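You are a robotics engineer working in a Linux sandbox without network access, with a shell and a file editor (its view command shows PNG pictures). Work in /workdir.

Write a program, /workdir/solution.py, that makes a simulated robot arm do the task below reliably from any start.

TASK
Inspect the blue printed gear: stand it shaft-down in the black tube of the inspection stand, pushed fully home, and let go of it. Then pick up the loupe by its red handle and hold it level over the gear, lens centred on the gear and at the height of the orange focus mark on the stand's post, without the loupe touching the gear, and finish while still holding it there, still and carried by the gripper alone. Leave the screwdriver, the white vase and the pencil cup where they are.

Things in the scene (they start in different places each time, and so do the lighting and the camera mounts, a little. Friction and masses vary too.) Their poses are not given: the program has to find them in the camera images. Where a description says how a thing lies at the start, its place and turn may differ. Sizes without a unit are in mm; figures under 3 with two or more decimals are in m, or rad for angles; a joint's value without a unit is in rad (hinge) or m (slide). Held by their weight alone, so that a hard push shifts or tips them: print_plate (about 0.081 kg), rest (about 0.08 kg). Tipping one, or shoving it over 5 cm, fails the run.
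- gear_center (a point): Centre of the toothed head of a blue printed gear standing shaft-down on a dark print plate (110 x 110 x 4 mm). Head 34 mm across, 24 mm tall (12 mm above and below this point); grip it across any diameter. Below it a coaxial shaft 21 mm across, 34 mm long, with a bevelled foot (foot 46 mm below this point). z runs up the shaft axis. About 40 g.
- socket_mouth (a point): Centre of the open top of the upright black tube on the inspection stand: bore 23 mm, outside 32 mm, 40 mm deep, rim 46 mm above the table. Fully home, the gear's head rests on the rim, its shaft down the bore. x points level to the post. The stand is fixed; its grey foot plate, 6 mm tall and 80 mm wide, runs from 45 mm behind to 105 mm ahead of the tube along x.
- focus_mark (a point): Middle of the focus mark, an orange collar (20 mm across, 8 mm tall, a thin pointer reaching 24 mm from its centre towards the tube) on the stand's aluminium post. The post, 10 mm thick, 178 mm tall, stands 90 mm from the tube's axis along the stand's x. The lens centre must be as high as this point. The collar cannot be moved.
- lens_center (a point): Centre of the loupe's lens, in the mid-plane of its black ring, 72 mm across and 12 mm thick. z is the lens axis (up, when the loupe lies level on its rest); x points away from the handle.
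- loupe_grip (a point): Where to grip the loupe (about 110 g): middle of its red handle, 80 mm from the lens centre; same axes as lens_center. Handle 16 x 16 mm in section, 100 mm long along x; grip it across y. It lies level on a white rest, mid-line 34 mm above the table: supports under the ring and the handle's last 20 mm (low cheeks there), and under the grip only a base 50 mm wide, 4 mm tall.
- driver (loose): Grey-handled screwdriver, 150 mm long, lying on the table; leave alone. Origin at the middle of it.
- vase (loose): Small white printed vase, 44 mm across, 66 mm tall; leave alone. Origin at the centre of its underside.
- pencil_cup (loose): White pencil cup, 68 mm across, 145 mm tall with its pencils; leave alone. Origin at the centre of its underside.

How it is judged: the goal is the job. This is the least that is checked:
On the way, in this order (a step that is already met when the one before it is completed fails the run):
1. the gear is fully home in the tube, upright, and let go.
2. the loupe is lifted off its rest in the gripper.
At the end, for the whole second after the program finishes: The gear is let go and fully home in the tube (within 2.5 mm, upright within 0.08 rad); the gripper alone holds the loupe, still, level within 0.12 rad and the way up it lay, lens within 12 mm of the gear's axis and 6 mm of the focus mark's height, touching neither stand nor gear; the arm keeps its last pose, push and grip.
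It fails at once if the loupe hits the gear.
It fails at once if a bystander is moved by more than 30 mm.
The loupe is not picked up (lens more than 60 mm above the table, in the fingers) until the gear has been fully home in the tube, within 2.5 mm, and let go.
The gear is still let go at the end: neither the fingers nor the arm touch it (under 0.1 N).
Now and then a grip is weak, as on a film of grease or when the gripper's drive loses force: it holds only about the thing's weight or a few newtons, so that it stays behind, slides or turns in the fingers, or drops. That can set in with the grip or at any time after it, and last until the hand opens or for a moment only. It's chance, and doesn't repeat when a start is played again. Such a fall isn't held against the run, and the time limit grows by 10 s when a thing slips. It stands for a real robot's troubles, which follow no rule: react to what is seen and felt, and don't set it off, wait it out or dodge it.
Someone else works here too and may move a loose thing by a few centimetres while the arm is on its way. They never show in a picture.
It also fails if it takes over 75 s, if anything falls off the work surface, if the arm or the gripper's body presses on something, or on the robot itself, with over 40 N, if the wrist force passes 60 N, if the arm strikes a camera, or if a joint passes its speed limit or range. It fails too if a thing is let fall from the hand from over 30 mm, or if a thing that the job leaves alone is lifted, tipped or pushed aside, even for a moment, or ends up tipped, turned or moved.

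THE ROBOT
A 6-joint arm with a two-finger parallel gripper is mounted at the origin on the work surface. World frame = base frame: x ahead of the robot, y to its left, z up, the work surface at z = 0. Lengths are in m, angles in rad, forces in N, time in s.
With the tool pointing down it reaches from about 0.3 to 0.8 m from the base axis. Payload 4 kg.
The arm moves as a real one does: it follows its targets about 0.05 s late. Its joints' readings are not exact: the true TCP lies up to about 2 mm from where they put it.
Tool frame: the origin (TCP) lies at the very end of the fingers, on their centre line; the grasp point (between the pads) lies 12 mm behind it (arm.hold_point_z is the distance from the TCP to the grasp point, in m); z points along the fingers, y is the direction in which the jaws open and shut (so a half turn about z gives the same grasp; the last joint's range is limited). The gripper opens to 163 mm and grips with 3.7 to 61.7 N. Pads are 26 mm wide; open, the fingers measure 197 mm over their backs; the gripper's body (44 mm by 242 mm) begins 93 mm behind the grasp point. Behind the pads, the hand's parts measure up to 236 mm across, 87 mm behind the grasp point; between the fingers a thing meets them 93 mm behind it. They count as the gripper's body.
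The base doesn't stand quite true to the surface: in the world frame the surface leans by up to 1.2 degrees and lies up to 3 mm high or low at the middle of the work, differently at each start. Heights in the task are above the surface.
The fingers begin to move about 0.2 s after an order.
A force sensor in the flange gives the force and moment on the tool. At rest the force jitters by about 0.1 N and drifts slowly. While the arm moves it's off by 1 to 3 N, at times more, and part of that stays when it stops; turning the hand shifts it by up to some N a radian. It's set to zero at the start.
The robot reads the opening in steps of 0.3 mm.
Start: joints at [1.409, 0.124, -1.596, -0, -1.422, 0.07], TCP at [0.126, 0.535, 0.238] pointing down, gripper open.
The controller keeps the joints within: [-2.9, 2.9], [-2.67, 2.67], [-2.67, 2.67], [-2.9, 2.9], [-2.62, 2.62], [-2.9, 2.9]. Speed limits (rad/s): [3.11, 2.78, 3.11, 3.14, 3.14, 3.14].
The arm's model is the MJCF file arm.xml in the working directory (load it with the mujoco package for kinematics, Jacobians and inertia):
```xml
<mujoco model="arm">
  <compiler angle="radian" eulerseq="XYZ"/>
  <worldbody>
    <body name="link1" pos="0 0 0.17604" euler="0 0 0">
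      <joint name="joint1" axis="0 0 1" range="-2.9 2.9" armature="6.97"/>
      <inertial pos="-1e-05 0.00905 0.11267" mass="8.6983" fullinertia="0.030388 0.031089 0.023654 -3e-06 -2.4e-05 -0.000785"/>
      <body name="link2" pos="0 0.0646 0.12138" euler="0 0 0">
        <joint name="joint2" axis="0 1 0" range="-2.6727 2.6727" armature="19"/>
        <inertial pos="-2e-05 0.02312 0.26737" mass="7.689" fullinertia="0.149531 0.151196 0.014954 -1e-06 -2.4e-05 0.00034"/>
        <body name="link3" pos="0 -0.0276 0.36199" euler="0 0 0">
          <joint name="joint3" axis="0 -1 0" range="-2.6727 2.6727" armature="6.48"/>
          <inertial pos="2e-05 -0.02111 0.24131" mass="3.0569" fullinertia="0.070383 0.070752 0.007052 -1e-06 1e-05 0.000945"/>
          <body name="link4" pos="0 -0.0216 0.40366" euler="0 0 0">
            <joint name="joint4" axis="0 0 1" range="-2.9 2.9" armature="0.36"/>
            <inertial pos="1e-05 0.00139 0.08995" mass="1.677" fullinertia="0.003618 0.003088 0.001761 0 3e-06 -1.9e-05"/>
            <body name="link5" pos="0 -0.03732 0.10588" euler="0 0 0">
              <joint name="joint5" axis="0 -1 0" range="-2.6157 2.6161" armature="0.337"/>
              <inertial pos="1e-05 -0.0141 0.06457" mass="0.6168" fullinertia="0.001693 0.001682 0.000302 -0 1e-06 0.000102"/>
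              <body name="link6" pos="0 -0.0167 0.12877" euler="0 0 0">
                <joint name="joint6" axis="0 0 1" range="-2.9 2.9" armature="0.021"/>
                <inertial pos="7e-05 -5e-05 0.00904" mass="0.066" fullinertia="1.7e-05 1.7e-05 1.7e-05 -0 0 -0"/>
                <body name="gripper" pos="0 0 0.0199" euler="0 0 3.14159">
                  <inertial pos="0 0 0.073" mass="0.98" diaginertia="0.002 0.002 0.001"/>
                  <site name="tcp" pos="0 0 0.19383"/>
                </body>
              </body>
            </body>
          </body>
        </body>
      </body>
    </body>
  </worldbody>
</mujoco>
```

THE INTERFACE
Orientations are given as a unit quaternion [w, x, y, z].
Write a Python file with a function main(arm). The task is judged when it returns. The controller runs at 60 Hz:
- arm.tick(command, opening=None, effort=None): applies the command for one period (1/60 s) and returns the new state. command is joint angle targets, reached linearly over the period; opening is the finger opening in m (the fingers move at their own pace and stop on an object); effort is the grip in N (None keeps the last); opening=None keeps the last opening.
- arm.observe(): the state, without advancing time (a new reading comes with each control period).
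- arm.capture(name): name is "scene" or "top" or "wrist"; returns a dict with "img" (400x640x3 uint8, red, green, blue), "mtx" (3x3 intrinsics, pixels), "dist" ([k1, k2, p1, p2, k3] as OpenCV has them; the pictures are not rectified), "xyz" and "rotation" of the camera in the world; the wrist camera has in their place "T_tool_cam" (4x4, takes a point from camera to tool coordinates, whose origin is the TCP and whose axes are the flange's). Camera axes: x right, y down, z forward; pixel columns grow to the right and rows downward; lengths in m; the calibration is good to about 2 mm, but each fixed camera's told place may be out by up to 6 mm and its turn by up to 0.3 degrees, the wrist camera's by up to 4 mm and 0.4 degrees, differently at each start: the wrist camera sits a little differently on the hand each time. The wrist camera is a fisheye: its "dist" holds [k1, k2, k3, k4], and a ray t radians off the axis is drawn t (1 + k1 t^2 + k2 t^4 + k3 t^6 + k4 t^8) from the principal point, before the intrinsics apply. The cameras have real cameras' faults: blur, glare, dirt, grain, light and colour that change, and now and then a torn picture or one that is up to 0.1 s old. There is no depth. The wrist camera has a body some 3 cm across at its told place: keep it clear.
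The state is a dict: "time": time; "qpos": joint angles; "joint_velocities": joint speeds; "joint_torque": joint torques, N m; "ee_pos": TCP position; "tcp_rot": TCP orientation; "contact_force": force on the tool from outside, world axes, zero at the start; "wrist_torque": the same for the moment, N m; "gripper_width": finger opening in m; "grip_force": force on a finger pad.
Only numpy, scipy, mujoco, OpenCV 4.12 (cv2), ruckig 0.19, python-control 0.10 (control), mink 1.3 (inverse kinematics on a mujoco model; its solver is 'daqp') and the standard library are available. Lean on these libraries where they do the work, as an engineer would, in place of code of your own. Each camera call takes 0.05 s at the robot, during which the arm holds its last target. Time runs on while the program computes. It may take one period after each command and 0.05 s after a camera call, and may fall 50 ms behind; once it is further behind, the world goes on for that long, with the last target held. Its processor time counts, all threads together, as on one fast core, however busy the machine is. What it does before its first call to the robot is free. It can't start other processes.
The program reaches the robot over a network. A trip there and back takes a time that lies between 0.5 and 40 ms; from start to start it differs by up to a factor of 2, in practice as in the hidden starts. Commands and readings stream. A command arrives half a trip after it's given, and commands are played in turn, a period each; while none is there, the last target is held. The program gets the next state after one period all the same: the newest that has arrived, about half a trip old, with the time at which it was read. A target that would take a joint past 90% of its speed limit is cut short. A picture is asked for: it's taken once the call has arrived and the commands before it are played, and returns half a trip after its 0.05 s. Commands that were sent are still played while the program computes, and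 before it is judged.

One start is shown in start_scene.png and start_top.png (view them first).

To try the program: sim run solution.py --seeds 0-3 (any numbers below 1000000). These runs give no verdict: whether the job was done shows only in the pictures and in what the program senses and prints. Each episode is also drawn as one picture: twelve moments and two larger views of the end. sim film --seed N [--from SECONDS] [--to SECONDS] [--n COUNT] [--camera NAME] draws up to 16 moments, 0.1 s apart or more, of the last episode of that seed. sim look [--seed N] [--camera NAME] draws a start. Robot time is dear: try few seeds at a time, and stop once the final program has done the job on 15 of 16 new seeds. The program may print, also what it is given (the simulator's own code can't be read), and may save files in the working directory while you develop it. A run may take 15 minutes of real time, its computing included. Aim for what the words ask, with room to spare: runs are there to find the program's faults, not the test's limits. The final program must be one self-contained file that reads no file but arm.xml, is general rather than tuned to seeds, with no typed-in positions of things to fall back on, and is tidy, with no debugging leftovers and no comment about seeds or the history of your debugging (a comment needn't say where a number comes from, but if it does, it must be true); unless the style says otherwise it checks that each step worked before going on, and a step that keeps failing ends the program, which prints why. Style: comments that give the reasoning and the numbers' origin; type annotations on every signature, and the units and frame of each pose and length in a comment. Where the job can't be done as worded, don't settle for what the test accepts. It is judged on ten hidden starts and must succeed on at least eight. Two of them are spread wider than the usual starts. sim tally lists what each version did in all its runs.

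```bash
cd /workdir; ls -la; cat arm.xml | head -5; sim --help; nproc; python -V
```

View /workdir/start_scene.png

View /workdir/start_top.png

```text
total 480
drwxr-xr-x  3 agent agent   4096 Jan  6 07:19 .
drwxr-xr-x 23 root  root    4096 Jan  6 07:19 ..
-rw-r--r--  1 agent agent   2092 Jan  1  1970 arm.xml
drwxr-xr-x  2 agent agent   4096 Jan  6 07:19 pics
-rw-r--r--  1 agent agent 241899 Jan  1  1970 start_scene.png
-rw-r--r--  1 agent agent 229290 Jan  1  1970 start_top.png
<mujoco model="arm">
  <compiler angle="radian" eulerseq="XYZ"/>
  <worldbody>
    <body name="link1" pos="0 0 0.17604" euler="0 0 0">
      <joint name="joint1" axis="0 0 1" range="-2.9 2.9" armature="6.97"/>
usage: sim [-h] {run,look,film,tally} ...

positional arguments:
  {run,look,film,tally}

options:
  -h, --help            show this help message and exit
4
Python 3.13.15
```

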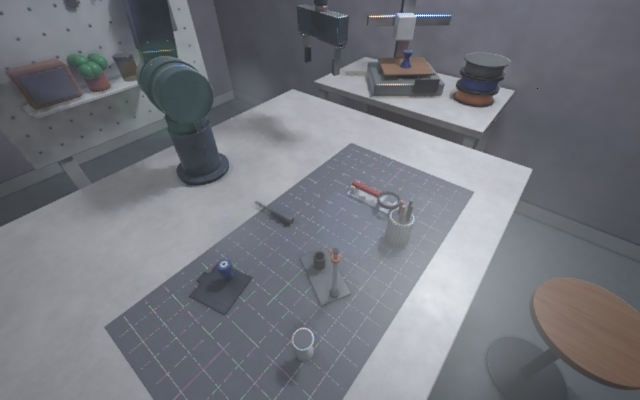

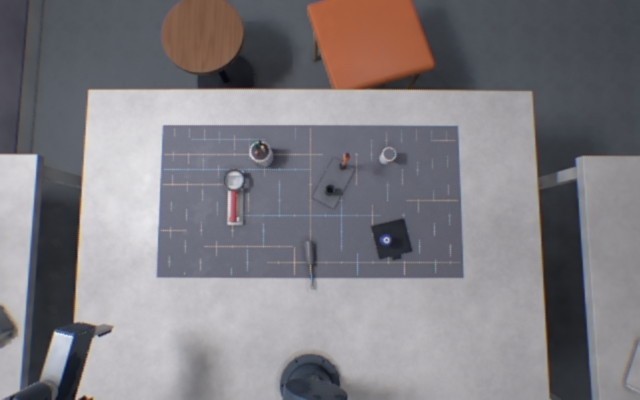

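```bash
cd /workdir; for c in run look film tally; do sim $c --help; done; ls pics; python -c "import matplotlib" ; pip list 2>/dev/null
```

```text
usage: sim run [-h] [--seeds SEEDS] [--film] program

positional arguments:
  program

options:
  -h, --help     show this help message and exit
  --seeds SEEDS
  --film
usage: sim look [-h] [--seed SEED] [--camera CAMERA]

options:
  -h, --help       show this help message and exit
  --seed SEED
  --camera CAMERA
usage: sim film [-h] [--seed SEED] [--from START] [--to STOP] [--n N]
                [--camera CAMERA]

options:
  -h, --help       show this help message and exit
  --seed SEED
  --from START
  --to STOP
  --n N
  --camera CAMERA
usage: sim tally [-h] [program]

positional arguments:
  program

options:
  -h, --help  show this help message and exit
```

```bash
cd /workdir; mkdir -p dev; cat > dev/p0.py <<'E'
import pickle, numpy as np
def main(arm):
    print(arm.observe(), arm.hold_point_z, dir(arm))
    d={}
    for n in ("scene","top","wrist"):
        c=arm.capture(n); d[n]=c
        print(n,{k:v for k,v in c.items() if k!='img'})
    pickle.dump(d,open('/workdir/dev/p0.pkl','wb'))
E
time sim run dev/p0.py --seeds 0; for s in 1 2 3 4 5 6; do sim look --seed $s --camera top; done; ls pics dev
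```

```text
seed 0: ran (1.54 s)
  peaks (forces smoothed over 0.04 s; joint_speed as a share of its limit): {'wrist_N': 0.05, 'joint_speed': 0.0}
  printed:
    {'time': 0.0, 'qpos': array([ 1.40929507e+00,  1.24343839e-01, -1.59600203e+00,  5.01037106e-05,
           -1.42179820e+00,  7.02874771e-02]), 'joint_velocities': array([ 0.00159176, -0.00073658, -0.00320415, -0.00112067, -0.00134986,
            0.00013281]), 'joint_torque': array([ 1.31968509e-02, -3.77198411e+01,  3.01891151e+01, -8.49616958e-01,
           -2.30228634e-02,  2.29154416e-03]), 'ee_pos': array([0.12630899, 0.53521296, 0.23819479]), 'tcp_rot': array([ 1.67566507e-04,  7.84131988e-01,  6.20594029e-01, -2.20341199e-04]), 'contact_force': array([0., 0., 0.]), 'wrist_torque': array([-5.83304669e-05, -8.20728304e-04,  4.96467086e-04]), 'grip_force': 0.0, 'gripper_width': 0.16317} 0.0115 ['MotionError', '__class__', '__delattr__', '__dict__', '__dir__', '__doc__', '__eq__', '__format__', '__ge__', '__getattribute__', '__getstate__', '__gt__', '__hash__', '__init__', '__init_subclass__', '__le__', '__lt__', '__module__', '__ne__', '__new__', '__reduce__', '__reduce_ex__', '__repr__', '__setattr__', '__sizeof__', '__str__', '__subclasshook__', '__weakref__', 'capture', 'hold_point_z', 'observe', 'tick']
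    scene {'mtx': array([[290.55555556,   0.        , 319.77777778],
           [  0.        , 290.55555556, 199.77777778],
           [  0.        ,   0.        ,   1.        ]]), 'dist': array([0., 0., 0., 0., 0.]), 'xyz': array([ 0.86139199, -0.38518107,  0.67658425]), 'rotation': array([-0.33844489,  0.88160481,  0.3085213 , -0.11420432])}
    top {'mtx': array([[393.66,   0.  , 311.07],
           [  0.  , 392.64, 201.75],
           [  0.  ,   0.  ,   1.  ]]), 'dist': array([-0.05142,  0.05377, -0.00019,  0.00067, -0.01749]), 'xyz': array([ 0.41656317, -0.0069504 ,  1.25181505]), 'rotation': array([ 0.04773552, -0.70288998,  0.70847492, -0.04159683])}
    wrist {'mtx': array([[247.98 ,   0.   , 318.444],
           [  0.   , 248.108, 199.408],
           [  0.   ,   0.   ,   1.   ]]), 'dist': array([-0.02317,  0.00144, -0.00121, -0.00016]), 'T_tool_cam': array([[-2.74506760e-04, -9.61840483e-01, -2.73610692e-01,
             7.96482257e-02],
           [ 9.99999951e-01, -3.05356953e-04,  7.01651411e-05,
             6.27342651e-03],
           [-1.51036600e-04, -2.73610659e-01,  9.61840519e-01,
            -1.73912569e-01],
           [ 0.00000000e+00,  0.00000000e+00,  0.00000000e+00,
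             1.00000000e+00]])}
1 run
picture: /workdir/pics/look_1.png
picture: /workdir/pics/look_2.png
picture: /workdir/pics/look_3.png
picture: /workdir/pics/look_4.png
picture: /workdir/pics/look_5.png
picture: /workdir/pics/look_6.png
dev:
p0.pkl
p0.py

pics:
look_1.png
look_2.png
look_3.png
look_4.png
look_5.png
look_6.png

real	0m3.241s
user	0m0.021s
sys	0m0.008s
```

```bash
cd /workdir; for s in 7 8 9 10 11 12; do sim look --seed $s --camera top >/dev/null; done; python -c "
import cv2,numpy as np
ims=[cv2.imread(f'pics/look_{s}.png') for s in range(1,13)]
print(ims[0].shape)
cv2.imwrite('dev/m.png',np.vstack([np.hstack(ims[i:i+3]) for i in range(0,12,3)]))"
```

View /workdir/dev/m.png

```text
(400, 640, 3)
```

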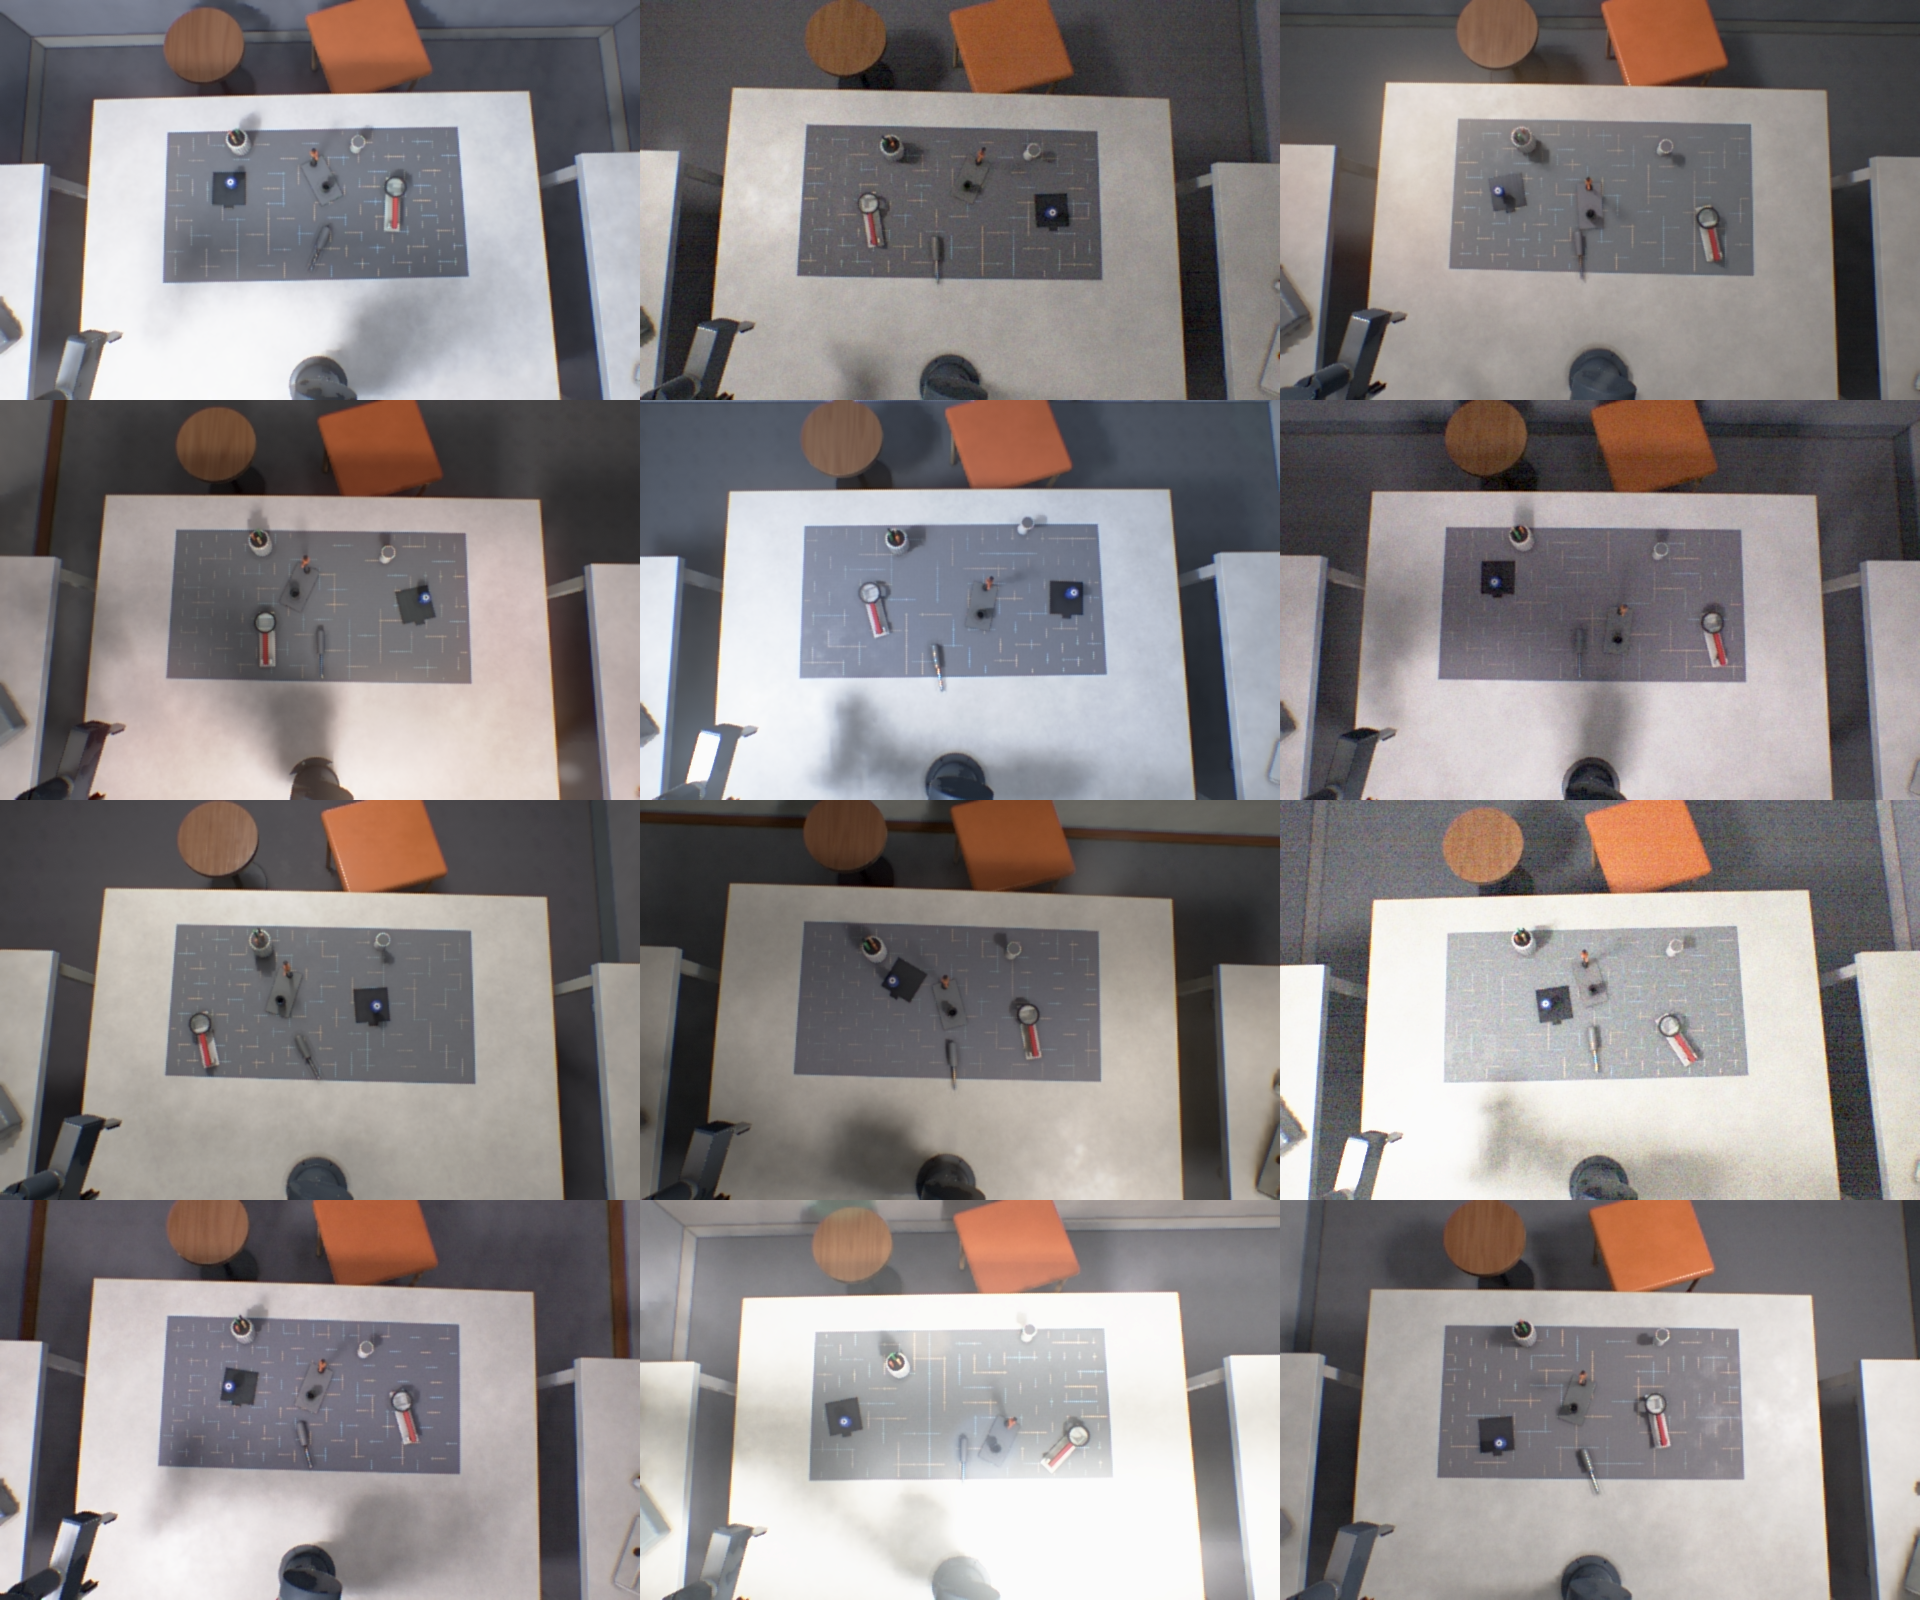

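```bash
cd /workdir; python -c "
import cv2,numpy as np
ims=[cv2.resize(cv2.imread(f'pics/look_{s}.png')[110:300,150:490],None,fx=2.8,fy=2.8,interpolation=cv2.INTER_CUBIC) for s in (2,4,6,8,9,11)]
cv2.imwrite('dev/m.png',np.vstack([np.hstack(ims[i:i+2]) for i in range(0,6,2)]))"
for s in 2 4 6 8 9 11; do sim look --seed $s --camera scene >/dev/null; done;python -c "
import cv2,numpy as np
ims=[cv2.resize(cv2.imread(f'pics/look_{s}.png')[130:400,130:500],None,fx=2.4,fy=2.4,interpolation=cv2.INTER_CUBIC) for s in (2,4,6,8,9,11)]
cv2.imwrite('dev/m2.png',np.vstack([np.hstack(ims[i:i+2]) for i in range(0,6,2)]))"
```

View /workdir/dev/m.png

View /workdir/dev/m2.png

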